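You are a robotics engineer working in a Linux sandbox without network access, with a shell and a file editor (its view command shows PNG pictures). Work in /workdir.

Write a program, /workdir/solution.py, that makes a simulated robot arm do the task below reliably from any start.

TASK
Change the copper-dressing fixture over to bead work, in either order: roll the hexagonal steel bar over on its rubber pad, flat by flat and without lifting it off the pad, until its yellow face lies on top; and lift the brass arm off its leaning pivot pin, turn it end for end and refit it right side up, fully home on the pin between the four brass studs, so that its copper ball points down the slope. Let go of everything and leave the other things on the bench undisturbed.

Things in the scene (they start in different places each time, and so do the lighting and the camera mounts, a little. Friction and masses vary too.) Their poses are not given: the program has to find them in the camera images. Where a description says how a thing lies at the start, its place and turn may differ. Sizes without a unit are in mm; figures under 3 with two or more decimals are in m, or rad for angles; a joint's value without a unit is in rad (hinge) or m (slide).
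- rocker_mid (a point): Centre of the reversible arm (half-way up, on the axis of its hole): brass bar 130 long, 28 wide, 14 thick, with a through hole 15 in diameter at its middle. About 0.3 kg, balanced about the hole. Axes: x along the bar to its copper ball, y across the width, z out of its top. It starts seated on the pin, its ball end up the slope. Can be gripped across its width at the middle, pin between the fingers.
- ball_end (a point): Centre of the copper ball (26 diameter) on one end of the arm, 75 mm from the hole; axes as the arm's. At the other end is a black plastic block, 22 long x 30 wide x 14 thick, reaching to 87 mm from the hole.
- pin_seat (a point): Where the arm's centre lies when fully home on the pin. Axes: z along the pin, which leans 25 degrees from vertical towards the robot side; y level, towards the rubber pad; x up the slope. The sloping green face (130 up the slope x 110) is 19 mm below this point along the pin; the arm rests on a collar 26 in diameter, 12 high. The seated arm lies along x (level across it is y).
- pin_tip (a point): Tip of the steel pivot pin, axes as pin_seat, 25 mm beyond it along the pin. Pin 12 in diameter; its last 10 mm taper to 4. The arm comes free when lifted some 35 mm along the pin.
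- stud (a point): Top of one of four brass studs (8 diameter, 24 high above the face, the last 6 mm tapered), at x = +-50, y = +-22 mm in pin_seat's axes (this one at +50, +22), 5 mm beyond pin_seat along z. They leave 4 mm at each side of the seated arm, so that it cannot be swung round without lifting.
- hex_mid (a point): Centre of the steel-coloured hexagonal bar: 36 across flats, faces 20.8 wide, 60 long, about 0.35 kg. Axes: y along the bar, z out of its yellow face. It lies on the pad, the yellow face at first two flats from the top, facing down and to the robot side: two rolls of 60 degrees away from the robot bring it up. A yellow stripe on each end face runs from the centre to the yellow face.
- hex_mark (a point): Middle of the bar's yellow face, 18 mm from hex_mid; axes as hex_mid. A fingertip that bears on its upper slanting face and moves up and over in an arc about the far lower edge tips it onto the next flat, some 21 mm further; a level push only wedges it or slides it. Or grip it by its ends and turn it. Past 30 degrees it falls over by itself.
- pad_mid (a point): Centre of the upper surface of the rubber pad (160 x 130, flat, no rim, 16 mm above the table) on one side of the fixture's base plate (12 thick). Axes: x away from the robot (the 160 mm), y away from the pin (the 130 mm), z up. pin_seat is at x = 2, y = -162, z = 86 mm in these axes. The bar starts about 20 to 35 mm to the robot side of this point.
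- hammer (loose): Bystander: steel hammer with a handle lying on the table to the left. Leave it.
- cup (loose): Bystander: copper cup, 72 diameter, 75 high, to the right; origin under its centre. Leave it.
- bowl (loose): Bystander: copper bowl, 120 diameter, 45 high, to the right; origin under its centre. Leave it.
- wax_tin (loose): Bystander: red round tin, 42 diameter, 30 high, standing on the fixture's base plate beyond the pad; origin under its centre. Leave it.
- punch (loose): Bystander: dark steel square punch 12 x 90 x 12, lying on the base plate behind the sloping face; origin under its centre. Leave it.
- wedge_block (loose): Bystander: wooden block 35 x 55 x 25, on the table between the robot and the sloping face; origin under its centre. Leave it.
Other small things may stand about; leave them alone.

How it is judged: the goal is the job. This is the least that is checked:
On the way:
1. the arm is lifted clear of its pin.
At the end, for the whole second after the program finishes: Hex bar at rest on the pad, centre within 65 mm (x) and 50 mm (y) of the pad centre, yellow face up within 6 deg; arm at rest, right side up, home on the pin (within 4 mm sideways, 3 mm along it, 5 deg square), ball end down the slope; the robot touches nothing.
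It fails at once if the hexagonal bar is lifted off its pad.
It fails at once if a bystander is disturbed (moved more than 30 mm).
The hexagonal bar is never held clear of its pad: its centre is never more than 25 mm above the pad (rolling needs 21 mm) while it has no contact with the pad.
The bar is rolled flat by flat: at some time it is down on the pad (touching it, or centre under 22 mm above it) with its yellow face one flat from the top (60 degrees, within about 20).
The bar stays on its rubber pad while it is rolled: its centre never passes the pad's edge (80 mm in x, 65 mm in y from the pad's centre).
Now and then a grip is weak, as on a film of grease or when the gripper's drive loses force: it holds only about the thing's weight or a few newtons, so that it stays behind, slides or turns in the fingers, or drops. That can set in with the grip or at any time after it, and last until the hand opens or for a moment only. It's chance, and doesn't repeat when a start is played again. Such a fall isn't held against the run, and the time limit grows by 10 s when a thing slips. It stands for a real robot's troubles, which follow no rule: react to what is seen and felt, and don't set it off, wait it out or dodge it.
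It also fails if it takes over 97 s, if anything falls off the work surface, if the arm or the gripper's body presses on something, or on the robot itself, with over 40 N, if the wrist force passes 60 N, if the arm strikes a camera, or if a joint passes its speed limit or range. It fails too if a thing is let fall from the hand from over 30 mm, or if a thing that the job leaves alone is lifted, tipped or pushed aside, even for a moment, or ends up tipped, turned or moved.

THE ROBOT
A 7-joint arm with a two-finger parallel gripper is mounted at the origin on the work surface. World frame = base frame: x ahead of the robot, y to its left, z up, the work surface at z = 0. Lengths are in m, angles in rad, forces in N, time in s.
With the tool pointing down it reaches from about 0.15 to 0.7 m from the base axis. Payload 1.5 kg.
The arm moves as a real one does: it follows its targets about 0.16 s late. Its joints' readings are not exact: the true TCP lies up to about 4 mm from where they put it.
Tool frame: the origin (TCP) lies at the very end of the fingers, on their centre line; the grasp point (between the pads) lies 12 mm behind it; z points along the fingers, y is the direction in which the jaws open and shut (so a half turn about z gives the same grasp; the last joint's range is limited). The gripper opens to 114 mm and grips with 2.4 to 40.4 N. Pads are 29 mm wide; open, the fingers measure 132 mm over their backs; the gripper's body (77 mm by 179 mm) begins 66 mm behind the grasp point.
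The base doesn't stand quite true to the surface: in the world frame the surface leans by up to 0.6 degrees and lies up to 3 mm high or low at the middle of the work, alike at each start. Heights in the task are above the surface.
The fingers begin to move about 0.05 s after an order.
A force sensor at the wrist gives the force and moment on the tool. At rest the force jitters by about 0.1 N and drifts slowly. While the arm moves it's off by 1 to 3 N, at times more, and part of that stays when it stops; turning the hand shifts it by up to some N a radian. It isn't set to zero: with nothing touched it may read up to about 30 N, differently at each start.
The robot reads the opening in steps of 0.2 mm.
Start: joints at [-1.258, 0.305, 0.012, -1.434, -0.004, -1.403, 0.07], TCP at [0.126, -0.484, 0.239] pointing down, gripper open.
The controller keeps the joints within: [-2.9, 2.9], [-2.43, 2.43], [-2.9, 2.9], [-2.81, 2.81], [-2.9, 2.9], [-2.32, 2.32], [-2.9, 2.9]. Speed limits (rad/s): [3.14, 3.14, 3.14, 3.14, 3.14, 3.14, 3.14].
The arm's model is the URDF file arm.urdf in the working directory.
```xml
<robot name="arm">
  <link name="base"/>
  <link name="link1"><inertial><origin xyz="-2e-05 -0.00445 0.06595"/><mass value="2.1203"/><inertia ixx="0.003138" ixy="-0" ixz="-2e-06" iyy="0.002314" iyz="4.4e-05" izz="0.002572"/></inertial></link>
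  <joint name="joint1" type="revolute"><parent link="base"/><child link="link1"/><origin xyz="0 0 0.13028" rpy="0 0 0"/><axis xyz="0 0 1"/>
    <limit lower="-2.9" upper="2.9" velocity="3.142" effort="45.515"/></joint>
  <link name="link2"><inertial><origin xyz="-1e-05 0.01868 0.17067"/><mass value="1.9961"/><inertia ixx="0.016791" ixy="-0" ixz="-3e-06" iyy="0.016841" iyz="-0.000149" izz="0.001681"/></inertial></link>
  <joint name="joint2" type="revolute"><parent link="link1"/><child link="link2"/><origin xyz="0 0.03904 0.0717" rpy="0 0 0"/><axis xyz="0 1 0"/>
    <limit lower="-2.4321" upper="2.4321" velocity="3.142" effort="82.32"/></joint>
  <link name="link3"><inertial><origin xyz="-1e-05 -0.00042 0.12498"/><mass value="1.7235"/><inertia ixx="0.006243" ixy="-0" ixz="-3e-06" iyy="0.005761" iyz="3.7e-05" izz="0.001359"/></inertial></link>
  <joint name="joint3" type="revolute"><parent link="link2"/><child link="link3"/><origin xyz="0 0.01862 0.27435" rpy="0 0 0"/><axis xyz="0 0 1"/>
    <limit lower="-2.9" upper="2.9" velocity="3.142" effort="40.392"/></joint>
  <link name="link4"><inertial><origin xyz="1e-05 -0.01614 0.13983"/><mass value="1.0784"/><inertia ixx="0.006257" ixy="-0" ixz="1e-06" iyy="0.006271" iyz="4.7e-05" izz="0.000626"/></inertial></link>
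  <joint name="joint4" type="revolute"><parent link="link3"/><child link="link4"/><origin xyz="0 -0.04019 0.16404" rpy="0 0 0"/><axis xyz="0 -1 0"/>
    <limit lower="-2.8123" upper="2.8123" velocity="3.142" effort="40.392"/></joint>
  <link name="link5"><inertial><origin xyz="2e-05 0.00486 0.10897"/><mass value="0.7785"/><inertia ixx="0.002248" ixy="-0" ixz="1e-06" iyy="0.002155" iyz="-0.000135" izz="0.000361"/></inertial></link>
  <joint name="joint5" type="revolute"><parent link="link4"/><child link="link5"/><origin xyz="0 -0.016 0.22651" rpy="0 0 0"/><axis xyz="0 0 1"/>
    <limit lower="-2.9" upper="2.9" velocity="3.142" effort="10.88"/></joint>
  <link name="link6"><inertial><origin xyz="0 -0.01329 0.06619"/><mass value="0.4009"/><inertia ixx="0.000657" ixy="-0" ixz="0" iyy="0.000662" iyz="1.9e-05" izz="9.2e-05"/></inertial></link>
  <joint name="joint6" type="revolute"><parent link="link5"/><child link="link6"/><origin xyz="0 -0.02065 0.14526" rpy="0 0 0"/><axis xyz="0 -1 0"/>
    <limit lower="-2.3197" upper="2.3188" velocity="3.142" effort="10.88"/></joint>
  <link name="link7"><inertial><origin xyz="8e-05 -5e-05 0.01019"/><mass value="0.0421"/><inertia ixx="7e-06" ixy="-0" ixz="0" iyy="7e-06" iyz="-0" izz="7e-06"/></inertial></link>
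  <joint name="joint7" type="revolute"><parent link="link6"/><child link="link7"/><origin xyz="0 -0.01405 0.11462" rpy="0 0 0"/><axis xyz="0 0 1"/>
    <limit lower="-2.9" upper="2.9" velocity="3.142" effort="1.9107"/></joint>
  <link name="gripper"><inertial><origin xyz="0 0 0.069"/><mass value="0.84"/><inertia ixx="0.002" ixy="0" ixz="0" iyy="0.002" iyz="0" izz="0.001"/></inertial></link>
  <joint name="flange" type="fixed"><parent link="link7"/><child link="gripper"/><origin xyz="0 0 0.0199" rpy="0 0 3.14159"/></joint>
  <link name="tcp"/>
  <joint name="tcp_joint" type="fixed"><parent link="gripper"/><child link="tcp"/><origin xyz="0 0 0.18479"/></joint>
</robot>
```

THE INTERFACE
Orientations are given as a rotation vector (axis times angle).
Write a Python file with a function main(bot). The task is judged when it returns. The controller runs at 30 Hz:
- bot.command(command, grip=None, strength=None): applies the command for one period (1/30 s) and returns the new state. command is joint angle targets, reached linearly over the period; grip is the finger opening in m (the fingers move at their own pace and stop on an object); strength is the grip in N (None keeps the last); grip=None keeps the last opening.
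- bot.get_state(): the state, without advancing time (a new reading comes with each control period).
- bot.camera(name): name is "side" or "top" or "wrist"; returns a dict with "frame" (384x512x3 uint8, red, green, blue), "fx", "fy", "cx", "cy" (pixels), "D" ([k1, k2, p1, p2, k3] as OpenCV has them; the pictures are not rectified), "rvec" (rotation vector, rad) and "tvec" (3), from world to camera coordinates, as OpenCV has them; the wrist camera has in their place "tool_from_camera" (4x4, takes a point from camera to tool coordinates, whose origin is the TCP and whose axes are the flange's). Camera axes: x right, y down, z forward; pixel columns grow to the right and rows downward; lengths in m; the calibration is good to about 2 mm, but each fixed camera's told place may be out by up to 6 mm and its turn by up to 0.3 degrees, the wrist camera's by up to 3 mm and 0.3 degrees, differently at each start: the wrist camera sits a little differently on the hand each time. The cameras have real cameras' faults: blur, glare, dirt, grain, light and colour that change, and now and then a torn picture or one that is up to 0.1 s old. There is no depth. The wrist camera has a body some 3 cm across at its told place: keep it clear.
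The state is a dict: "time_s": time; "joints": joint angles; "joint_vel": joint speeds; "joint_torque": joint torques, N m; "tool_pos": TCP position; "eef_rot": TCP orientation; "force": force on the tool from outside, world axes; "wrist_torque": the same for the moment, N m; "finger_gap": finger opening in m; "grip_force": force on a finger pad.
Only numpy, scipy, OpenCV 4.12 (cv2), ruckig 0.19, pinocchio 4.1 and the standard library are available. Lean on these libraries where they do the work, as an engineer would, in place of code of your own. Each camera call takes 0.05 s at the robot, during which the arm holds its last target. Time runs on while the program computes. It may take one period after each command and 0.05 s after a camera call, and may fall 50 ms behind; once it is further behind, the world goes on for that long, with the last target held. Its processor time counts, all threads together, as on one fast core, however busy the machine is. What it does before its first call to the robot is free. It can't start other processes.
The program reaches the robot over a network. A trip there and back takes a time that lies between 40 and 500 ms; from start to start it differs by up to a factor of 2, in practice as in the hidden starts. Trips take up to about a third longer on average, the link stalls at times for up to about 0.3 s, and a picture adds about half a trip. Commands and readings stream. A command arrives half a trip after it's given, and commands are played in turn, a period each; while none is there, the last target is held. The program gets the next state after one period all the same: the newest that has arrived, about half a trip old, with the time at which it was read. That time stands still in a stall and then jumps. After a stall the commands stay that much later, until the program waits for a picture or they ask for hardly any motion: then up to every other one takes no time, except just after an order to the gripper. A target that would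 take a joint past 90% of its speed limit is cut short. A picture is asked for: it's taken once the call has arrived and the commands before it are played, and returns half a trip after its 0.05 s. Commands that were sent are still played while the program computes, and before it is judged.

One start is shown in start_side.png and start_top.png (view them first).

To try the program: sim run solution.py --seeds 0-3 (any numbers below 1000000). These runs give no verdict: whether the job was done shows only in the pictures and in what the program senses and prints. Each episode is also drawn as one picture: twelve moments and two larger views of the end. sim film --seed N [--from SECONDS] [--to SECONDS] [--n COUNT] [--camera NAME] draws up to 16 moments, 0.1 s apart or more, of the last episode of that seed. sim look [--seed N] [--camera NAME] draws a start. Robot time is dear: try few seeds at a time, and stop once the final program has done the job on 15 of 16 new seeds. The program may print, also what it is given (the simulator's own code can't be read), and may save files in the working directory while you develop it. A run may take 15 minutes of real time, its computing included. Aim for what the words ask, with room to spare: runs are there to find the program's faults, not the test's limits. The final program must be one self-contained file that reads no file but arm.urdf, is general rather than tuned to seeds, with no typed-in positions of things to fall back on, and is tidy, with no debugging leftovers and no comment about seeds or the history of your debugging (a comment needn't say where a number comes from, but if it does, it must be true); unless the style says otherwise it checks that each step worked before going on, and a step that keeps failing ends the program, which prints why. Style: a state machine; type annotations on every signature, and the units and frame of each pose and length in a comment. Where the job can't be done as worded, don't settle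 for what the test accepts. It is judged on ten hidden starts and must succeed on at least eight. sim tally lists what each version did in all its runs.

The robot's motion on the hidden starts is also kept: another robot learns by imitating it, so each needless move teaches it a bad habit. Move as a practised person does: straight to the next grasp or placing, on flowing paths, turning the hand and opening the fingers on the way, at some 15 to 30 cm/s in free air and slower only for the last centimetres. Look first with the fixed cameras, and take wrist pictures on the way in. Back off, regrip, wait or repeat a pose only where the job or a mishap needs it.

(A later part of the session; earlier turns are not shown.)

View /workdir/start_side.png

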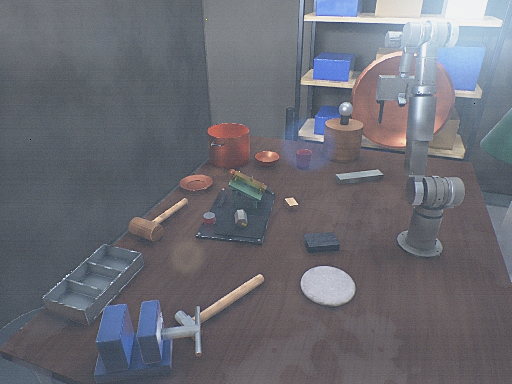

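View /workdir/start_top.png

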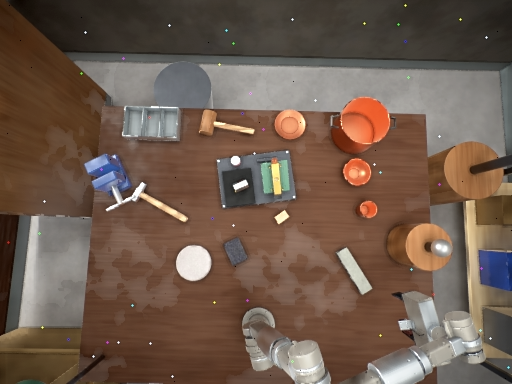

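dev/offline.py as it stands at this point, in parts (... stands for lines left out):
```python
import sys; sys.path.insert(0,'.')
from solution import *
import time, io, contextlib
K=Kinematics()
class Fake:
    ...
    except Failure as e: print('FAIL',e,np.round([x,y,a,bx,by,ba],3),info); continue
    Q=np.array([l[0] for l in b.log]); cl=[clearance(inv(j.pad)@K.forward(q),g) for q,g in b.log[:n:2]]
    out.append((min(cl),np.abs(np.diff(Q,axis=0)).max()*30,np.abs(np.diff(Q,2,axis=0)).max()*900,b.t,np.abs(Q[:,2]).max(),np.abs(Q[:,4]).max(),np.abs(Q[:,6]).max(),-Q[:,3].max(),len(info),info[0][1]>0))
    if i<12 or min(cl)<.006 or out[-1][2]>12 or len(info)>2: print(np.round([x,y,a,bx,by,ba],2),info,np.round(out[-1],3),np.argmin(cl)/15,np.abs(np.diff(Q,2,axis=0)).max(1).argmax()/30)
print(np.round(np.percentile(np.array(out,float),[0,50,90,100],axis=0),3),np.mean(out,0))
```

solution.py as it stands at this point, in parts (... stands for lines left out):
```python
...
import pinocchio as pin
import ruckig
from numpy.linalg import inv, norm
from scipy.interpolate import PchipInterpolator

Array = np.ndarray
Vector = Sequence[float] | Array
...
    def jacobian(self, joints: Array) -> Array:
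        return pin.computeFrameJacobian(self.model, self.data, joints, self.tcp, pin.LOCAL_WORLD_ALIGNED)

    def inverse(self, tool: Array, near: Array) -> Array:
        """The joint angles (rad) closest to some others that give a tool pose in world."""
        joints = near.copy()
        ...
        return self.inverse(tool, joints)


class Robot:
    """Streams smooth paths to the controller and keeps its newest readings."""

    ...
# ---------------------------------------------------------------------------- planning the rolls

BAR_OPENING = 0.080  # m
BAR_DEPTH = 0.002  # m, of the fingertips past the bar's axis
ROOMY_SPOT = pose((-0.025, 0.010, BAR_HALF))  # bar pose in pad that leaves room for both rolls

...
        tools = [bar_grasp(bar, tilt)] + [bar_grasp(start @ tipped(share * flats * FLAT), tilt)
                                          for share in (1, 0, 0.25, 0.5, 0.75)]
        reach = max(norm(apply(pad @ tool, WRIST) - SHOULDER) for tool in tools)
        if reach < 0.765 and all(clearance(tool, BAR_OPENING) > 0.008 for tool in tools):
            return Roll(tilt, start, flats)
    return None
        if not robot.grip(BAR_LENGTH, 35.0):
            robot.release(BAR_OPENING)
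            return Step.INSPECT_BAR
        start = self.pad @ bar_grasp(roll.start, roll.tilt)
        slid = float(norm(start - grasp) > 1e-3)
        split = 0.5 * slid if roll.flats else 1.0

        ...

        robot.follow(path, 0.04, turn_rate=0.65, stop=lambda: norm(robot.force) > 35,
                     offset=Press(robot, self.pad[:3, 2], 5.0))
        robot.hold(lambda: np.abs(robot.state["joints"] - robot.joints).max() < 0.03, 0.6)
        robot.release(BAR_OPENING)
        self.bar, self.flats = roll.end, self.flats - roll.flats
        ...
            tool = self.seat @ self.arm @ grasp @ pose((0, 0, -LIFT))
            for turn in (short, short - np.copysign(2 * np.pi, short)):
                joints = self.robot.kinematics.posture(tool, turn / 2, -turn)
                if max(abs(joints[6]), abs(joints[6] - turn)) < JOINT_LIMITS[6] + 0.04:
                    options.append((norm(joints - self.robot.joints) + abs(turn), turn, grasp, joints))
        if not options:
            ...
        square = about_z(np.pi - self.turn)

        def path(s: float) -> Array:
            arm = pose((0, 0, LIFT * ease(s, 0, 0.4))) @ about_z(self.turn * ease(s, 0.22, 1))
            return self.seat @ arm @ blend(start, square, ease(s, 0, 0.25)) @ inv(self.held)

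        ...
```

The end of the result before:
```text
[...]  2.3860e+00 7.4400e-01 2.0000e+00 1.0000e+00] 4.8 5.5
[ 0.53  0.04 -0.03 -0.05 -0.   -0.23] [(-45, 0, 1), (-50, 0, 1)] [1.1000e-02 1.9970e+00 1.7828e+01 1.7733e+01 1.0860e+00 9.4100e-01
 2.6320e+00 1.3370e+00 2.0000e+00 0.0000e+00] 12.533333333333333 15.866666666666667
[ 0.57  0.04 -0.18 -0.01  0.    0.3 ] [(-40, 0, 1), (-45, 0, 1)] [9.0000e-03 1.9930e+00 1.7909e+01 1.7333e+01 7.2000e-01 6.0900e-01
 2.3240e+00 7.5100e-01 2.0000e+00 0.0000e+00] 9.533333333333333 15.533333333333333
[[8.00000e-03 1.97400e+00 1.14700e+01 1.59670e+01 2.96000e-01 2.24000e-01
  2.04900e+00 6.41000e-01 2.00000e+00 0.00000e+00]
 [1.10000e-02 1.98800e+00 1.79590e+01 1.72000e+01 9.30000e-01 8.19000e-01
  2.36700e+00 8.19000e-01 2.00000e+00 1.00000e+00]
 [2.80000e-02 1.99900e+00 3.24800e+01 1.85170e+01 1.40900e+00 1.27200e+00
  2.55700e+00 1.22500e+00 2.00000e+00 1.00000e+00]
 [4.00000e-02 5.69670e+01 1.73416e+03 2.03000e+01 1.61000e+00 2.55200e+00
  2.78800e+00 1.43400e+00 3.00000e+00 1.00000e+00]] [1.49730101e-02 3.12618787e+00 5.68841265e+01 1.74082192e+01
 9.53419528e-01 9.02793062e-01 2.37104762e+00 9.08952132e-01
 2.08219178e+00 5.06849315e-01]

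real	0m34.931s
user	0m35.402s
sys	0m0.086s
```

```bash
cd /workdir; python - <<'E'
s=open('solution.py').read()
a=s.index("    def inverse(self"); b=s.index("class Robot:")
s=s[:a]+'''    def error(self, joints: Array, tool: Array) -> Array:
        """Shift (m) and turn (rad), in world, from where joint angles (rad) put the tool to a pose."""
        now = self.forward(joints)
        return np.r_[tool[:3, 3] - now[:3, 3], pin.log3(tool[:3, :3] @ now[:3, :3].T)]

    def inverse(self, tool: Array, near: Array) -> Array:
        """The joint angles (rad) closest to some others that give a tool pose in world."""
        joints = near.copy()
        for _ in range(40):
            error = self.error(joints, tool)
            if np.abs(error).max() < 1e-5:
                return joints
            jacobian = self.jacobian(joints)
            step = jacobian.T @ np.linalg.solve(jacobian @ jacobian.T + 1e-5 * np.eye(6), error)
            joints += step * min(1.0, 0.3 / np.abs(step).max())
        raise Failure(f"the hand cannot reach {tool[:3, 3].round(3)}")

    def posture(self, tool: Array, roll: float, turn: float = 0.0) -> Array | None:
        """Relaxed, elbow-up joint angles (rad) for a tool pose in world, if there are any.

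        The last joint comes out near roll (rad), with room left to go on by a turn (rad).
        """
        rest = np.array([np.arctan2(tool[1, 3], tool[0, 3]), 0.5, 0, -1.6, 0, -0.8, 0])
        twist = heading(inv(self.forward(rest)) @ tool)
        rest[6] = twist + 2 * np.pi * round((roll - twist) / (2 * np.pi))
        high = np.minimum(JOINT_LIMITS, (9, 9, 1.4, 9, 1.4, 9, 9))
        low = -high
        low[6], high[6], high[3] = low[6] - min(turn, 0), high[6] - max(turn, 0), -0.2
        if low[6] > high[6]:
            return None
        weights = np.array([1.0, 0, 1.0, 0, 0.7, 0, 0])
        result = minimize(
            lambda joints: (weights @ (joints - rest) ** 2 / 2, weights * (joints - rest)),
            np.clip(rest, low, high), jac=True, method="SLSQP", bounds=Bounds(low, high),
            constraints={"type": "eq", "fun": lambda joints: self.error(joints, tool),
                         "jac": lambda joints: -self.jacobian(joints)}, options={"maxiter": 60})
        return result.x if np.abs(self.error(result.x, tool)).max() < 1e-3 else None


'''+s[b:]
s=s.replace("from scipy.interpolate import PchipInterpolator","from scipy.interpolate import PchipInterpolator\nfrom scipy.optimize import Bounds, minimize")
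s=s.replace("if max(abs(joints[6]), abs(joints[6] - turn)) < JOINT_LIMITS[6] + 0.04:","if joints is not None:")
a=s.index("        start = self.pad @ bar_grasp(roll.start, roll.tilt)\n"); b=s.index("        robot.hold(lambda: np.abs(robot.state[\"joints\"] - robot.joints).max() < 0.03")
s=s[:a]+'''        press = Press(robot, self.pad[:3, 2], 5.0)

        def jammed() -> bool:
            return norm(robot.force) > 35

        def sliding(s: float) -> Array:
            return self.pad @ bar_grasp(blend(self.bar, roll.start, s), roll.tilt)

        def rolling(s: float) -> Array:
            return self.pad @ bar_grasp(roll.start @ tipped(s * roll.flats * FLAT), roll.tilt)

        free = np.allclose(self.bar, roll.start) or robot.follow(
            sliding, 0.06, robot.kinematics.posture(sliding(1), robot.joints[6]), 0.65, jammed, press)
        if free and roll.flats:
            robot.follow(rolling, 0.06, robot.kinematics.posture(rolling(1), robot.joints[6]), 0.65, jammed, press)
'''+s[b:]
s=s.replace("BAR_DEPTH = 0.002  # m, of the fingertips past the bar's axis","BAR_DEPTH = -0.001  # m, of the fingertips past the bar's axis")
s=s.replace("clearance(tool, BAR_OPENING) > 0.008","clearance(tool, BAR_OPENING) > 0.006").replace("reach < 0.765","reach < 0.775")
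s=s.replace("LIFT * ease(s, 0, 0.4))) @ about_z(self.turn * ease(s, 0.22, 1))","LIFT * ease(s, 0, 0.45))) @ about_z(self.turn * ease(s, 0.25, 1))").replace("ord=4","ord=3")
open('solution.py','w').write(s)
s=open('dev/offline.py').read()
s=s.replace("if i<12 or min(cl)<.006 or out[-1][2]>12 or len(info)>2:","if min(cl)<.005 or out[-1][2]>20 or out[-1][4]>1 or out[-1][5]>1.2:").replace("import time,","np.set_printoptions(suppress=True,linewidth=200)\nimport time,")
open('dev/offline.py','w').write(s)
E
time timeout 600 python -u dev/offline.py 200
```

```text
[ 0.59 -0.12 -0.24 -0.05  0.02  0.45] [(-30, 0, 1), (-35, 0, 1)] [ 0.031  1.97  17.796 17.367  1.36   1.248  2.371  0.648  2.     0.   ] 9.2 15.566666666666666
[ 0.58  0.   -0.01  0.02  0.02 -0.55] [(-35, 25, 1), (-35, 0, 1)] [ 0.007  1.951 18.791 19.367  1.12   0.87   2.485  0.592  2.     1.   ] 13.866666666666667 17.5
[ 0.52 -0.08 -0.25 -0.04  0.01  0.16] [(-30, 0, 1), (-30, 0, 1)] [ 0.038  1.987 20.227 17.8    0.484  0.969  2.654  0.88   2.     0.   ] 7.4 15.9
[ 0.58 -0.09  0.2   0.03  0.01  0.17] [(-30, 27, 1), (-30, 0, 1)] [ 0.016  1.943 20.101 18.267  0.637  0.708  2.228  0.679  2.     1.   ] 12.666666666666666 16.433333333333334
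[ 0.56  0.05  0.17 -0.02  0.   -0.2 ] [(-40, 0, 1), (-55, 0, 1)] [   0.006   74.837 2254.407   22.3      1.234    2.558    2.374    1.149    2.       0.   ] 8.4 15.333333333333334
[ 0.58 -0.11 -0.08  0.02 -0.01  0.14] [(-35, 26, 1), (-40, 0, 1)] [ 0.016  1.939 18.328 18.267  1.143  1.059  2.299  0.734  2.     1.   ] 4.6 16.5
[ 0.48  0.03  0.1  -0.03  0.02 -0.49] [(-35, 0, 1), (-40, 0, 1)] [ 0.007  1.932 12.542 17.967  1.521  1.359  2.437  1.434  2.     0.   ] 12.466666666666667 16.2
[ 0.53 -0.16 -0.05  0.01 -0.01 -0.49] [(-30, 34, 1), (-30, 0, 1)] [ 0.009  1.953 20.357 18.567  0.633  0.994  2.439  0.905  2.     1.   ] 13.333333333333334 16.733333333333334
[ 0.54 -0.14 -0.22 -0.01 -0.01  0.19] [(-30, 0, 1), (-35, 0, 1)] [ 0.016  1.945 17.186 17.167  1.309  1.176  2.271  0.737  2.     0.   ] 9.066666666666666 15.4
[ 0.5   0.06 -0.09 -0.05  0.01  0.47] [(-30, 0, 1), (-30, 0, 1)] [ 0.027  1.996 20.317 17.933  0.384  0.51   2.421  0.868  2.     0.   ] 9.6 16.0
[ 0.54  0.01  0.07  0.02 -0.02  0.25] [(-30, 29, 1), (-30, 0, 1)] [ 0.01   1.936 16.859 18.567  1.319  1.168  2.242  0.669  2.     1.   ] 4.733333333333333 16.8
FAIL loop [ 0.645  0.071 -0.253  0.018  0.026  0.503] [(0, 46, 0), (0, 0, 0), (0, 0, 0), (0, 0, 0)]
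[ 0.49  0.07  0.15  0.01 -0.   -0.29] [(-30, 21, 1), (-30, 0, 1)] [ 0.009  1.944 13.735 19.133  1.51   1.285  2.186  0.988  2.     1.   ] 13.8 17.366666666666667
[ 0.47  0.    0.02 -0.05  0.01 -0.53] [(-30, 0, 1), (-35, 0, 1)] [ 0.007  1.939 11.327 17.7    1.568  1.305  2.304  1.434  2.     0.   ] 12.133333333333333 15.966666666666667
[ 0.53 -0.08  0.18 -0.01 -0.01 -0.28] [(-30, 22, 1), (-30, 0, 1)] [ 0.014  1.966 20.607 18.633  0.589  1.2    2.308  1.078  2.     1.   ] 13.466666666666667 16.8
[ 0.64 -0.14 -0.2  -0.03  0.    0.06] [(-45, 0, 1), (-50, 0, 1)] [ 0.027  1.973 18.752 18.033  1.241  1.183  2.418  0.733  2.     0.   ] 7.866666666666666 16.233333333333334
[ 0.65 -0.1  -0.01 -0.    0.02 -0.39] [(-45, 0, 1), (-50, 0, 1)] [ 0.008  1.953 19.117 18.167  0.975  1.689  2.443  0.722  2.     0.   ] 12.866666666666667 16.366666666666667
[ 0.54  0.05 -0.24  0.01 -0.    0.36] [(-35, 21, 1), (-40, 0, 1)] [ 0.009  1.983 20.077 19.2    0.664  0.561  2.156  0.637  2.     1.   ] 5.133333333333334 17.3
[ 0.46 -0.1  -0.22  0.   -0.01  0.22] [(-30, 0, 1), (-30, 0, 1)] [ 0.013  1.947 11.624 17.5    1.582  1.321  2.161  1.016  2.     0.   ] 11.866666666666667 15.733333333333333
[ 0.56  0.07  0.1  -0.03 -0.01  0.4 ] [(-30, 0, 1), (-30, 0, 1)] [ 0.014  1.963 16.834 17.6    1.418  1.268  2.317  0.644  2.     0.   ] 4.666666666666667 15.8
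[ 0.64 -0.06 -0.1   0.03 -0.01 -0.35] [(-45, 44, 1), (-50, 0, 1)] [ 0.015  1.925 18.87  19.4    1.158  0.773  2.395  0.696  2.     1.   ] 13.933333333333334 17.566666666666666
[0.64 0.03 0.05 0.03 0.02 0.27] [(-50, 27, 1), (-50, 0, 1)] [ 0.018  1.971 18.499 19.567  1.263  1.193  2.399  0.605  2.     1.   ] 5.466666666666667 17.766666666666666
[ 0.63 -0.13 -0.2   0.    0.01 -0.37] [(-45, 0, 1), (-55, 0, 1)] [ 0.007  1.927 18.741 17.9    1.237  1.481  2.382  0.647  2.     0.   ] 12.533333333333333 16.066666666666666
[ 0.54  0.05 -0.   -0.01 -0.02  0.03] [(-30, 8, 1), (-30, 0, 1)] [ 0.009  1.98  20.027 19.     0.538  0.789  2.599  0.641  2.     1.   ] 8.266666666666667 17.1
[ 0.56 -0.18  0.19 -0.01 -0.03  0.3 ] [(0, 41, 0), (-30, 0, 1), (-30, 0, 1)] [ 0.009  1.951 20.309 19.233  0.608  0.747  2.049  0.986  3.     1.   ] 4.2 17.4
[ 0.58 -0.03  0.18 -0.05 -0.    0.27] [(-30, 0, 1), (-30, 0, 1)] [ 0.033  1.939 20.002 16.967  0.679  0.66   2.395  0.964  2.     0.   ] 4.533333333333333 15.166666666666666
[ 0.47 -0.18  0.14 -0.   -0.   -0.37] [(-40, 13, 1), (-50, 0, 1)] [  0.007  30.169 911.195  21.367   2.566   1.356   2.082   1.434   2.      1.   ] 16.266666666666666 6.5
[ 0.48 -0.04 -0.17  0.01 -0.    0.54] [(-25, 20, 1), (-30, 0, 1)] [ 0.009  2.    20.695 18.533  0.301  0.296  2.729  0.922  2.     1.   ] 4.6 16.6
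[ 0.5   0.07  0.11 -0.01  0.02  0.11] [(-30, 0, 1), (-30, 0, 1)] [ 0.028  1.954 14.023 18.2    1.531  1.308  2.221  0.896  2.     0.   ] 12.6 16.433333333333334
[ 0.59  0.06 -0.23  0.02 -0.01 -0.19] [(-45, 22, 1), (-50, 0, 1)] [ 0.012  1.964 19.666 19.567  0.899  1.27   2.149  0.723  2.     1.   ] 14.333333333333334 17.7
[ 0.66  0.02 -0.04 -0.02  0.02 -0.45] [(-45, 0, 1), (-50, 0, 1)] [ 0.014  1.932 19.165 18.033  0.967  1.206  2.401  0.662  2.     0.   ] 12.666666666666666 16.2
[ 0.6   0.02  0.11 -0.03  0.02 -0.3 ] [(-30, 0, 1), (-45, 0, 1)] [ 0.007  1.949 18.244 17.867  1.182  1.105  2.32   0.722  2.     0.   ] 7.666666666666667 16.1
[ 0.53 -0.08 -0.01 -0.05 -0.01 -0.55] [(-40, 0, 1), (-55, 0, 1)] [ 0.009  1.914 18.438 17.7    1.106  1.493  2.444  1.418  2.     0.   ] 7.466666666666667 15.933333333333334
[ 0.57  0.03  0.2  -0.03 -0.02 -0.12] [(-30, 14, 1), (-30, 0, 1)] [ 0.007  1.919 18.793 18.533  1.039  0.943  2.295  0.786  2.     1.   ] 13.4 16.766666666666666
[ 0.61 -0.08  0.01 -0.04  0.01 -0.24] [(-30, 0, 1), (-40, 0, 1)] [ 0.008  1.941 18.849 17.567  1.023  0.982  2.329  0.772  2.     0.   ] 12.266666666666667 15.766666666666667
[ 0.5   0.04 -0.   -0.01  0.02 -0.46] [(-35, 0, 1), (-45, 0, 1)] [ 0.007  1.997 20.571 17.833  0.358  1.362  2.719  1.247  2.     0.   ] 12.4 15.9
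[ 0.6  -0.11 -0.18  0.   -0.01 -0.19] [(-40, 16, 1), (-40, 0, 1)] [ 0.01   1.965 18.009 18.733  1.303  1.208  2.363  0.584  2.     1.   ] 13.4 16.933333333333334
[ 0.6  -0.02  0.02 -0.05 -0.01  0.08] [(-30, 0, 1), (-30, 0, 1)] [ 0.01   1.954 18.135 17.6    1.219  1.136  2.329  0.59   2.     0.   ] 7.066666666666666 15.8
[ 0.54  0.08  0.16 -0.04  0.    0.22] [(-30, 0, 1), (-30, 0, 1)] [ 0.038  1.948 16.513 17.7    1.374  1.218  2.257  0.866  2.     0.   ] 7.266666666666667 15.933333333333334
[ 0.49 -0.11  0.07  0.02 -0.01 -0.29] [(-30, 25, 1), (-30, 0, 1)] [ 0.006  1.985 20.987 18.767  0.493  1.303  2.463  1.122  2.     1.   ] 13.4 16.866666666666667
[ 0.62 -0.04 -0.04 -0.03 -0.02 -0.53] [(-45, 17, 1), (-55, 0, 1)] [ 0.009  1.926 18.568 19.967  1.287  1.477  2.381  0.956  2.     1.   ] 9.8 18.133333333333333
[ 0.58 -0.15  0.19 -0.05 -0.   -0.12] [(-40, 0, 1), (-50, 0, 1)] [  0.008  16.397 565.411  16.967   0.62    0.736   2.119   1.313   2.      0.   ] 7.066666666666666 2.9
[ 0.51  0.01  0.04  0.01 -0.02 -0.16] [(-30, 34, 1), (-30, 0, 1)] [ 0.015  1.941 14.676 18.933  1.465  1.26   2.197  0.972  2.     1.   ] 13.666666666666666 17.166666666666668
[ 0.63  0.03 -0.08 -0.02  0.02  0.2 ] [(-50, 0, 1), (-50, 0, 1)] [   0.026   33.345 1010.425   21.967    2.364    1.392    2.425    0.594    2.       0.   ] 13.8 5.4
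[ 0.63  0.01  0.06  0.02  0.02 -0.35] [(-45, 24, 1), (-45, 0, 1)] [ 0.016  1.962 18.417 19.333  1.215  1.149  2.367  0.598  2.     1.   ] 14.066666666666666 17.533333333333335
[ 0.48 -0.2  -0.11  0.03 -0.01  0.36] [(-25, 29, 1), (-30, 0, 1)] [ 0.01   1.974 20.788 17.7    0.556  0.512  2.435  1.015  2.     1.   ] 4.066666666666666 15.833333333333334
[ 0.49 -0.04  0.18  0.01  0.03  0.08] [(-30, 0, 1), (-30, 0, 1)] [ 0.012  1.987 21.075 17.6    0.462  0.565  2.567  1.054  2.     0.   ] 11.933333333333334 15.7
[ 0.66  0.03  0.1   0.02  0.01 -0.16] [(-50, 23, 1), (-55, 0, 1)] [ 0.02   1.968 18.848 20.667  1.172  1.446  2.405  0.732  2.     1.   ] 15.6 18.866666666666667
[ 0.57 -0.14  0.1  -0.04  0.    0.04] [(-30, 0, 1), (-30, 0, 1)] [ 0.025  1.944 20.134 16.667  0.639  0.69   2.26   0.958  2.     0.   ] 6.733333333333333 14.833333333333334
[ 0.6  -0.04  0.08 -0.01 -0.   -0.23] [(-45, 5, 1), (-55, 0, 1)] [   0.007   79.243 2387.68    23.333    1.056    2.576    2.527    1.065    2.       1.   ] 9.333333333333334 16.366666666666667
[ 0.51 -0.01  0.06 -0.04  0.03  0.19] [(-30, 0, 1), (-30, 0, 1)] [ 0.04   1.919 15.536 17.9    1.388  1.189  2.177  1.055  2.     0.   ] 12.4 16.133333333333333
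[ 0.57  0.04 -0.04 -0.01 -0.01 -0.38] [(-50, 0, 1), (-55, 0, 1)] [ 0.007  1.965 19.703 17.933  1.035  1.581  2.567  1.231  2.     0.   ] 13.066666666666666 16.066666666666666
[ 0.6   0.04  0.05 -0.02  0.    0.07] [(-35, 0, 1), (-40, 0, 1)] [ 0.026  1.966 17.888 18.     1.322  1.219  2.36   0.658  2.     0.   ] 7.8 16.2
[ 0.65 -0.09 -0.18  0.02  0.02 -0.5 ] [(-50, 11, 1), (-55, 0, 1)] [ 0.008  1.93  19.101 19.333  1.04   1.254  2.4    0.646  2.     1.   ] 13.933333333333334 17.5
[ 0.5  -0.02  0.1  -0.   -0.02 -0.42] [(-30, 26, 1), (-30, 0, 1)] [ 0.01   1.918 17.696 18.967  1.204  1.165  2.223  1.104  2.     1.   ] 13.866666666666667 17.2
[ 0.56  0.03 -0.16 -0.05  0.   -0.34] [(-35, 0, 1), (-45, 0, 1)] [ 0.007  1.972 19.809 17.7    0.576  1.344  2.36   1.055  2.     0.   ] 7.6 15.833333333333334
[ 0.47  0.02  0.12 -0.02 -0.01 -0.25] [(-50, 0, 1), (-55, 0, 1)] [   0.008   67.598 2017.117   24.1      1.471    2.594    2.332    1.434    2.       0.   ] 18.8 16.933333333333334
[ 0.53 -0.04 -0.02 -0.02  0.01  0.19] [(-30, 0, 1), (-30, 0, 1)] [ 0.032  1.934 16.518 17.367  1.343  1.18   2.228  0.858  2.     0.   ] 9.266666666666667 15.6
[ 0.57 -0.03  0.02 -0.02  0.    0.53] [(-30, 0, 1), (-30, 0, 1)] [ 0.015  1.94  17.715 17.2    1.237  1.123  2.278  0.692  2.     0.   ] 9.066666666666666 15.433333333333334
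[ 0.55  0.04 -0.22  0.02  0.02 -0.26] [(-35, 12, 1), (-40, 0, 1)] [ 0.009  1.981 20.003 18.967  0.526  0.91   2.241  0.697  2.     1.   ] 13.333333333333334 17.066666666666666
[ 0.46 -0.06 -0.18  0.03  0.02  0.51] [(-30, 27, 1), (-30, 0, 1)] [ 0.01   1.952 11.586 18.533  1.612  1.338  2.17   0.974  2.     1.   ] 12.8 16.8
[ 0.49 -0.2  -0.06  0.01  0.01 -0.19] [(-30, 9, 1), (-30, 0, 1)] [ 0.013  1.97  20.695 18.1    0.574  0.96   2.345  1.006  2.     1.   ] 12.733333333333333 16.233333333333334
[ 0.49 -0.14 -0.06 -0.01 -0.02  0.31] [(-30, 0, 1), (-30, 0, 1)] [ 0.011  1.976 20.767 16.767  0.585  0.599  2.539  1.092  2.     0.   ] 4.266666666666667 14.9
[ 0.52  0.    0.    0.02 -0.   -0.1 ] [(-30, 24, 1), (-30, 0, 1)] [ 0.017  1.95  15.042 18.867  1.473  1.275  2.228  0.822  2.     1.   ] 13.133333333333333 17.1
[ 0.52 -0.14  0.04 -0.03  0.02 -0.25] [(-30, 0, 1), (-30, 0, 1)] [ 0.008  1.963 20.539 17.6    0.603  1.446  2.368  1.106  2.     0.   ] 11.933333333333334 15.766666666666667
[ 0.59 -0.04  0.03  0.02 -0.02 -0.39] [(-30, 40, 1), (-35, 0, 1)] [ 0.012  1.942 18.381 19.067  1.138  1.062  2.308  0.614  2.     1.   ] 13.8 17.3
[ 0.48 -0.18 -0.01 -0.04  0.02 -0.53] [(-35, 0, 1), (-40, 0, 1)] [ 0.01   1.977 20.802 17.533  0.932  1.614  2.364  1.434  2.     0.   ] 12.2 15.666666666666666
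[ 0.53 -0.07 -0.16 -0.02 -0.01 -0.24] [(-50, 0, 1), (-55, 0, 1)] [ 0.01   1.982 18.87  18.867  1.188  1.13   2.643  1.388  2.     0.   ] 13.6 16.966666666666665
[ 0.65 -0.08 -0.08 -0.    0.01  0.18] [(-50, 0, 1), (-50, 0, 1)] [ 0.017  1.967 18.755 19.167  1.178  1.211  2.395  0.59   2.     0.   ] 11.4 17.366666666666667
[ 0.48 -0.04  0.08  0.01  0.   -0.41] [(-30, 19, 1), (-30, 0, 1)] [ 0.006  1.924 17.01  19.033  1.259  1.146  2.193  1.161  2.     1.   ] 13.866666666666667 17.266666666666666
[ 0.48 -0.11  0.17 -0.01  0.02 -0.04] [(-30, 0, 1), (-30, 0, 1)] [ 0.032  1.99  21.021 18.567  0.619  1.23   2.308  1.288  2.     0.   ] 13.0 16.666666666666668
[0.46 0.   0.05 0.   0.01 0.09] [(-30, 0, 1), (-30, 0, 1)] [ 0.016  1.927 14.771 18.7    1.553  1.427  2.097  1.087  2.     0.   ] 13.066666666666666 5.933333333333334
[ 0.48 -0.01 -0.26 -0.04 -0.   -0.13] [(-45, 0, 1), (-55, 0, 1)] [ 0.009  2.    20.325 18.8    1.056  0.911  2.416  1.434  2.     0.   ] 8.466666666666667 16.866666666666667
[ 0.48 -0.08  0.03 -0.02  0.01 -0.3 ] [(-40, 0, 1), (-50, 0, 1)] [   0.008   73.236 2206.349   24.3      2.476    2.612    2.411    1.434    2.       0.   ] 19.133333333333333 17.266666666666666
[ 0.49  0.01  0.05 -0.02 -0.02  0.18] [(-30, 0, 1), (-30, 0, 1)] [ 0.009  1.935 13.5   17.7    1.497  1.268  2.16   1.067  2.     0.   ] 7.266666666666667 15.933333333333334
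[ 0.51  0.06 -0.25 -0.04 -0.01  0.26] [(-30, 0, 1), (-30, 0, 1)] [ 0.019  1.992 20.261 18.233  0.443  0.917  2.129  0.736  2.     0.   ] 5.066666666666666 16.3
[ 0.62 -0.07  0.14 -0.    0.02 -0.34] [(-40, 0, 1), (-50, 0, 1)] [   0.008   88.247 2657.767   21.767    1.027    2.596    2.53     0.867    2.       0.   ] 16.533333333333335 14.633333333333333
[ 0.52 -0.09 -0.03 -0.01  0.02 -0.36] [(-35, 0, 1), (-45, 0, 1)] [ 0.006  1.916 18.405 17.533  1.114  1.448  2.265  1.19   2.     0.   ] 12.333333333333334 15.766666666666667
[ 0.63  0.05 -0.23 -0.05 -0.01 -0.11] [(-45, 0, 1), (-50, 0, 1)] [ 0.01   1.952 19.402 17.967  0.916  1.481  2.277  0.819  2.     0.   ] 12.666666666666666 16.133333333333333
[ 0.54 -0.13 -0.12 -0.02  0.02 -0.05] [(-30, 0, 1), (-30, 0, 1)] [ 0.036  1.92  18.055 17.5    1.165  1.038  2.261  0.786  2.     0.   ] 12.0 15.733333333333333
[ 0.65 -0.19 -0.23 -0.05  0.01 -0.31] [(-40, 0, 1), (-45, 0, 1)] [ 0.013  1.971 19.123 17.7    1.135  1.113  2.427  0.671  2.     0.   ] 12.4 15.9
[ 0.49 -0.18  0.08  0.02  0.02  0.01] [(-30, 11, 1), (-30, 0, 1)] [ 0.014  1.976 20.781 17.4    0.549  0.608  2.188  1.093  2.     1.   ] 11.866666666666667 15.533333333333333
[ 0.49 -0.14 -0.05  0.02  0.01 -0.25] [(-30, 11, 1), (-30, 0, 1)] [ 0.008  1.975 20.654 18.6    0.625  1.15   2.528  0.994  2.     1.   ] 13.0 16.733333333333334
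[ 0.61 -0.08  0.19 -0.02  0.02 -0.53] [(-40, 0, 1), (-45, 0, 1)] [ 0.009  1.937 19.87  17.767  0.86   1.713  2.368  1.075  2.     0.   ] 12.533333333333333 15.966666666666667
[ 0.6  -0.09 -0.03 -0.04  0.02 -0.33] [(-30, 0, 1), (-35, 0, 1)] [ 0.008  1.943 18.649 17.6    1.08   1.025  2.323  0.777  2.     0.   ] 12.2 15.833333333333334
[ 0.48 -0.03 -0.14 -0.02 -0.02  0.29] [(-30, 0, 1), (-30, 0, 1)] [ 0.012  2.    20.649 17.667  0.294  0.685  2.749  1.023  2.     0.   ] 4.533333333333333 15.733333333333333
[ 0.5   0.02 -0.14 -0.01  0.01 -0.33] [(-50, 0, 1), (-55, 0, 1)] [ 0.008  1.998 20.408 18.133  0.734  1.537  2.693  1.407  2.     0.   ] 12.8 16.2
[ 0.47  0.08  0.12 -0.04  0.02 -0.27] [(-30, 0, 1), (-30, 0, 1)] [ 0.006  1.954 11.845 18.133  1.606  1.34   2.188  1.259  2.     0.   ] 12.466666666666667 16.4
[ 0.51  0.02  0.09  0.02 -0.02  0.27] [(-30, 13, 1), (-30, 0, 1)] [ 0.009  1.927 15.447 18.1    1.401  1.206  2.186  0.843  2.     1.   ] 4.333333333333333 16.333333333333332
[ 0.55 -0.11  0.08  0.02 -0.01 -0.38] [(-30, 35, 1), (-30, 0, 1)] [ 0.013  1.948 20.218 18.6    0.642  0.89   2.366  0.846  2.     1.   ] 13.333333333333334 16.766666666666666
[ 0.61 -0.14 -0.12 -0.   -0.01  0.26] [(-40, 7, 1), (-45, 0, 1)] [ 0.008  1.951 18.765 17.967  1.074  1.037  2.348  0.665  2.     1.   ] 10.0 16.166666666666668
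[ 0.58 -0.14  0.02 -0.05 -0.02 -0.37] [(-40, 11, 1), (-50, 0, 1)] [ 0.008  1.934 19.907 19.833  1.099  1.284  2.36   1.205  2.     1.   ] 8.866666666666667 18.033333333333335
[ 0.53 -0.2   0.17 -0.03 -0.01 -0.14] [(-50, 0, 1), (-55, 0, 1)] [ 0.01   1.96  20.513 17.467  0.594  0.729  2.01   1.434  2.     0.   ] 12.333333333333334 15.633333333333333
[ 0.65 -0.1  -0.06 -0.03  0.03 -0.15] [(-40, 0, 1), (-45, 0, 1)] [ 0.029  1.96  18.929 17.967  1.081  1.058  2.381  0.626  2.     0.   ] 12.6 16.166666666666668
[ 0.48 -0.02  0.07 -0.02 -0.02 -0.1 ] [(-30, 13, 1), (-30, 0, 1)] [  0.009   7.633 219.674  19.7     1.426   1.643   2.115   1.194   2.      1.   ] 14.6 5.866666666666666
[ 0.55  0.08  0.13 -0.   -0.02  0.21] [(-30, 0, 1), (-35, 0, 1)] [ 0.012  1.957 16.617 17.8    1.398  1.246  2.286  0.717  2.     0.   ] 6.866666666666666 16.033333333333335
[ 0.5  -0.07  0.2  -0.05 -0.01 -0.18] [(-40, 0, 1), (-45, 0, 1)] [   0.006   47.449 1432.576   21.667    2.462    1.191    2.388    1.434    2.       0.   ] 16.4 8.333333333333334
FAIL a move would take a joint out of its range [ 0.51   0.031  0.036 -0.037 -0.02  -0.412] [(-45, 8, 1)]
[ 0.5   0.02 -0.25 -0.01 -0.02  0.29] [(-30, 0, 1), (-30, 0, 1)] [ 0.011  1.998 20.297 18.067  0.358  0.786  2.297  0.745  2.     0.   ] 4.6 16.133333333333333
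[ 0.64  0.01 -0.03  0.02 -0.03  0.18] [(-5, 56, 0), (-45, 0, 1), (-50, 0, 1)] [ 0.007  1.929 19.111 20.867  1.016  0.716  2.409  0.707  3.     1.   ] 5.0 19.033333333333335
[ 0.59 -0.13 -0.16 -0.   -0.   -0.34] [(-35, 13, 1), (-45, 0, 1)] [ 0.007  1.953 18.088 18.667  1.221  1.136  2.323  0.73   2.     1.   ] 13.666666666666666 16.9
[ 0.63  0.01 -0.15 -0.05  0.01 -0.1 ] [(-40, 0, 1), (-40, 0, 1)] [ 0.016  1.943 19.253 18.167  0.684  1.426  2.367  0.591  2.     0.   ] 12.866666666666667 16.333333333333332
[ 0.53  0.04 -0.03 -0.05 -0.   -0.23] [(-40, 0, 1), (-50, 0, 1)] [ 0.008  1.983 20.125 18.033  0.996  1.564  2.631  1.273  2.     0.   ] 7.866666666666666 16.133333333333333
[ 0.64 -0.12 -0.06 -0.01 -0.01 -0.05] [(-45, 6, 1), (-50, 0, 1)] [ 0.011  1.955 18.979 18.6    1.033  1.017  2.369  0.732  2.     1.   ] 13.533333333333333 16.8
[ 0.48 -0.13  0.11  0.02 -0.01  0.35] [(-30, 11, 1), (-30, 0, 1)] [ 0.007  1.987 20.974 17.733  0.476  0.851  2.314  1.197  2.     1.   ] 12.2 15.833333333333334
[ 0.52 -0.   -0.01 -0.02  0.01 -0.54] [(-40, 0, 1), (-50, 0, 1)] [ 0.009  1.949 15.016 17.8    1.471  1.4    2.577  1.34   2.     0.   ] 7.6 16.033333333333335
[ 0.49 -0.12  0.05  0.01  0.01  0.29] [(-30, 0, 1), (-35, 0, 1)] [ 0.008  1.982 20.927 17.067  0.541  0.571  2.46   1.174  2.     0.   ] 11.6 15.2
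[ 0.48 -0.17  0.13 -0.02  0.    0.  ] [(-30, 0, 1), (-30, 0, 1)] [ 0.021  1.983 20.91  16.633  0.511  0.598  2.126  1.33   2.     0.   ] 11.466666666666667 14.733333333333333
[ 0.59 -0.18  0.09 -0.04  0.01 -0.11] [(-30, 0, 1), (-30, 0, 1)] [ 0.014  1.944 20.023 16.767  0.632  0.738  2.184  0.867  2.     0.   ] 11.533333333333333 14.933333333333334
[ 0.49  0.03  0.05  0.02  0.01 -0.3 ] [(-30, 25, 1), (-30, 0, 1)] [ 0.014  1.948 13.688 19.067  1.521  1.295  2.195  0.952  2.     1.   ] 13.666666666666666 17.3
[ 0.57  0.02  0.07 -0.03  0.01  0.48] [(-30, 0, 1), (-30, 0, 1)] [ 0.02   1.949 17.448 17.4    1.293  1.173  2.29   0.625  2.     0.   ] 9.266666666666667 15.633333333333333
[ 0.52  0.02 -0.13 -0.05  0.01  0.33] [(-30, 0, 1), (-30, 0, 1)] [ 0.036  1.991 20.247 18.     0.444  0.754  2.493  0.845  2.     0.   ] 9.666666666666666 16.1
[ 0.48 -0.09 -0.18 -0.02 -0.03  0.36] [(-20, 0, 1), (-30, 0, 1)] [ 0.007  1.941 12.912 16.933  1.53   1.291  2.165  1.014  2.     0.   ] 9.133333333333333 15.166666666666666
[ 0.56 -0.08  0.02  0.02 -0.01 -0.26] [(-30, 24, 1), (-30, 0, 1)] [ 0.006  1.917 18.873 18.533  1.023  0.926  2.298  0.676  2.     1.   ] 13.2 16.766666666666666
[ 0.47 -0.13 -0.23 -0.05  0.   -0.35] [(-35, 0, 1), (-45, 0, 1)] [ 0.007  1.933 13.328 17.667  1.5    1.391  2.31   1.434  2.     0.   ] 7.266666666666667 15.9
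[ 0.47  0.06 -0.19 -0.05  0.03  0.18] [(-30, 0, 1), (-30, 0, 1)] [ 0.041  1.999 20.231 18.233  0.415  1.076  2.261  0.947  2.     0.   ] 12.466666666666667 16.3
[ 0.61 -0.04 -0.23  0.02 -0.   -0.12] [(-45, 11, 1), (-50, 0, 1)] [  0.01   20.193 612.222  20.267   0.965   1.886   2.638   0.686   2.      1.   ] 9.733333333333333 6.1
[ 0.49 -0.17 -0.02 -0.01  0.    0.12] [(-30, 0, 1), (-30, 0, 1)] [ 0.021  1.977 20.818 16.533  0.544  0.523  2.386  1.093  2.     0.   ] 11.0 14.666666666666666
[ 0.64 -0.06 -0.09 -0.03 -0.01  0.07] [(-40, 0, 1), (-45, 0, 1)] [ 0.012  1.971 18.528 17.7    1.257  1.189  2.4    0.692  2.     0.   ] 7.6 15.9
[ 0.6  -0.03  0.04 -0.02 -0.02 -0.22] [(-30, 24, 1), (-35, 0, 1)] [ 0.014  1.942 18.442 18.7    1.125  1.052  2.31   0.668  2.     1.   ] 13.533333333333333 16.933333333333334
[ 0.56 -0.06 -0.15  0.02 -0.    0.38] [(-35, 21, 1), (-40, 0, 1)] [ 0.008  1.965 16.915 18.467  1.421  1.272  2.326  0.744  2.     1.   ] 4.666666666666667 16.666666666666668
[ 0.51  0.06 -0.21  0.01 -0.03 -0.29] [(-30, 38, 1), (-30, 0, 1)] [ 0.012  1.992 20.243 19.167  0.437  0.802  2.194  0.747  2.     1.   ] 13.666666666666666 17.233333333333334
[ 0.63 -0.07 -0.2   0.02  0.02 -0.4 ] [(-50, 11, 1), (-55, 0, 1)] [ 0.011  1.934 19.224 19.467  0.982  1.399  2.422  0.727  2.     1.   ] 14.133333333333333 17.633333333333333
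[ 0.53  0.03 -0.05  0.03 -0.01  0.28] [(-30, 27, 1), (-30, 0, 1)] [ 0.012  1.986 20.179 19.067  0.49   0.341  2.611  0.588  2.     1.   ] 4.933333333333334 17.166666666666668
[ 0.52  0.01 -0.25 -0.04 -0.01  0.41] [(-30, 0, 1), (-30, 0, 1)] [ 0.014  1.992 20.224 17.933  0.437  0.651  2.286  0.792  2.     0.   ] 4.933333333333334 16.0
[ 0.52 -0.06 -0.21 -0.01 -0.02 -0.39] [(-30, 27, 1), (-30, 0, 1)] [ 0.009  1.987 20.169 18.8    0.513  0.911  2.651  0.828  2.     1.   ] 13.466666666666667 16.9
[ 0.62 -0.13 -0.23 -0.   -0.02 -0.49] [(-50, 9, 1), (-55, 0, 1)] [ 0.007  1.927 18.936 19.5    1.117  1.539  2.432  0.933  2.     1.   ] 14.2 17.666666666666668
[ 0.49 -0.06 -0.1   0.02 -0.    0.06] [(-30, 11, 1), (-30, 0, 1)] [ 0.014  1.936 14.238 18.4    1.472  1.257  2.176  0.888  2.     1.   ] 12.866666666666667 16.633333333333333
[ 0.54  0.01  0.06  0.    0.01 -0.11] [(-30, 0, 1), (-30, 0, 1)] [ 0.013  1.942 16.414 18.     1.366  1.205  2.24   0.692  2.     0.   ] 12.4 16.233333333333334
[ 0.48  0.03 -0.1   0.    0.03  0.22] [(-30, 0, 1), (-30, 0, 1)] [ 0.009  2.    20.47  18.3    0.349  0.827  2.564  0.742  2.     0.   ] 12.466666666666667 16.366666666666667
[ 0.47 -0.16  0.12  0.    0.03  0.28] [(-30, 8, 1), (-30, 0, 1)] [ 0.016  1.987 20.981 17.7    0.475  0.924  2.178  1.306  2.     1.   ] 12.133333333333333 15.8
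[ 0.55  0.02  0.16  0.02  0.02 -0.19] [(-30, 24, 1), (-30, 0, 1)] [ 0.018  1.917 18.201 18.867  1.142  1.016  2.264  0.711  2.     1.   ] 13.333333333333334 17.1
[ 0.64 -0.16 -0.14 -0.    0.01 -0.49] [(-45, 0, 1), (-55, 0, 1)] [ 0.009  1.961 18.998 17.6    1.065  1.41   2.386  0.675  2.     0.   ] 7.466666666666667 15.8
[ 0.51 -0.1   0.13 -0.05  0.02 -0.18] [(-30, 0, 1), (-30, 0, 1)] [ 0.017  1.972 20.737 18.     0.568  1.833  2.363  1.272  2.     0.   ] 12.533333333333333 16.133333333333333
[[   0.006    1.914   11.327   16.533    0.294    0.296    2.01     0.584    2.       0.   ]
 [   0.01     1.949   19.424   18.15     0.916    0.96     2.354    0.747    2.       0.   ]
 [   0.029    1.996   20.792   19.997    1.467    1.447    2.54     1.272    2.       1.   ]
 [   0.043   88.247 2657.767   24.3      2.566    2.612    2.749    1.434    3.       1.   ]] [ 0.01436648  4.56335742 99.97725509 18.47979798  0.95278521  1.04085634  2.35547626  0.86252731  2.05555556  0.44444444]

real	0m48.385s
user	0m48.608s
sys	0m0.159s
```

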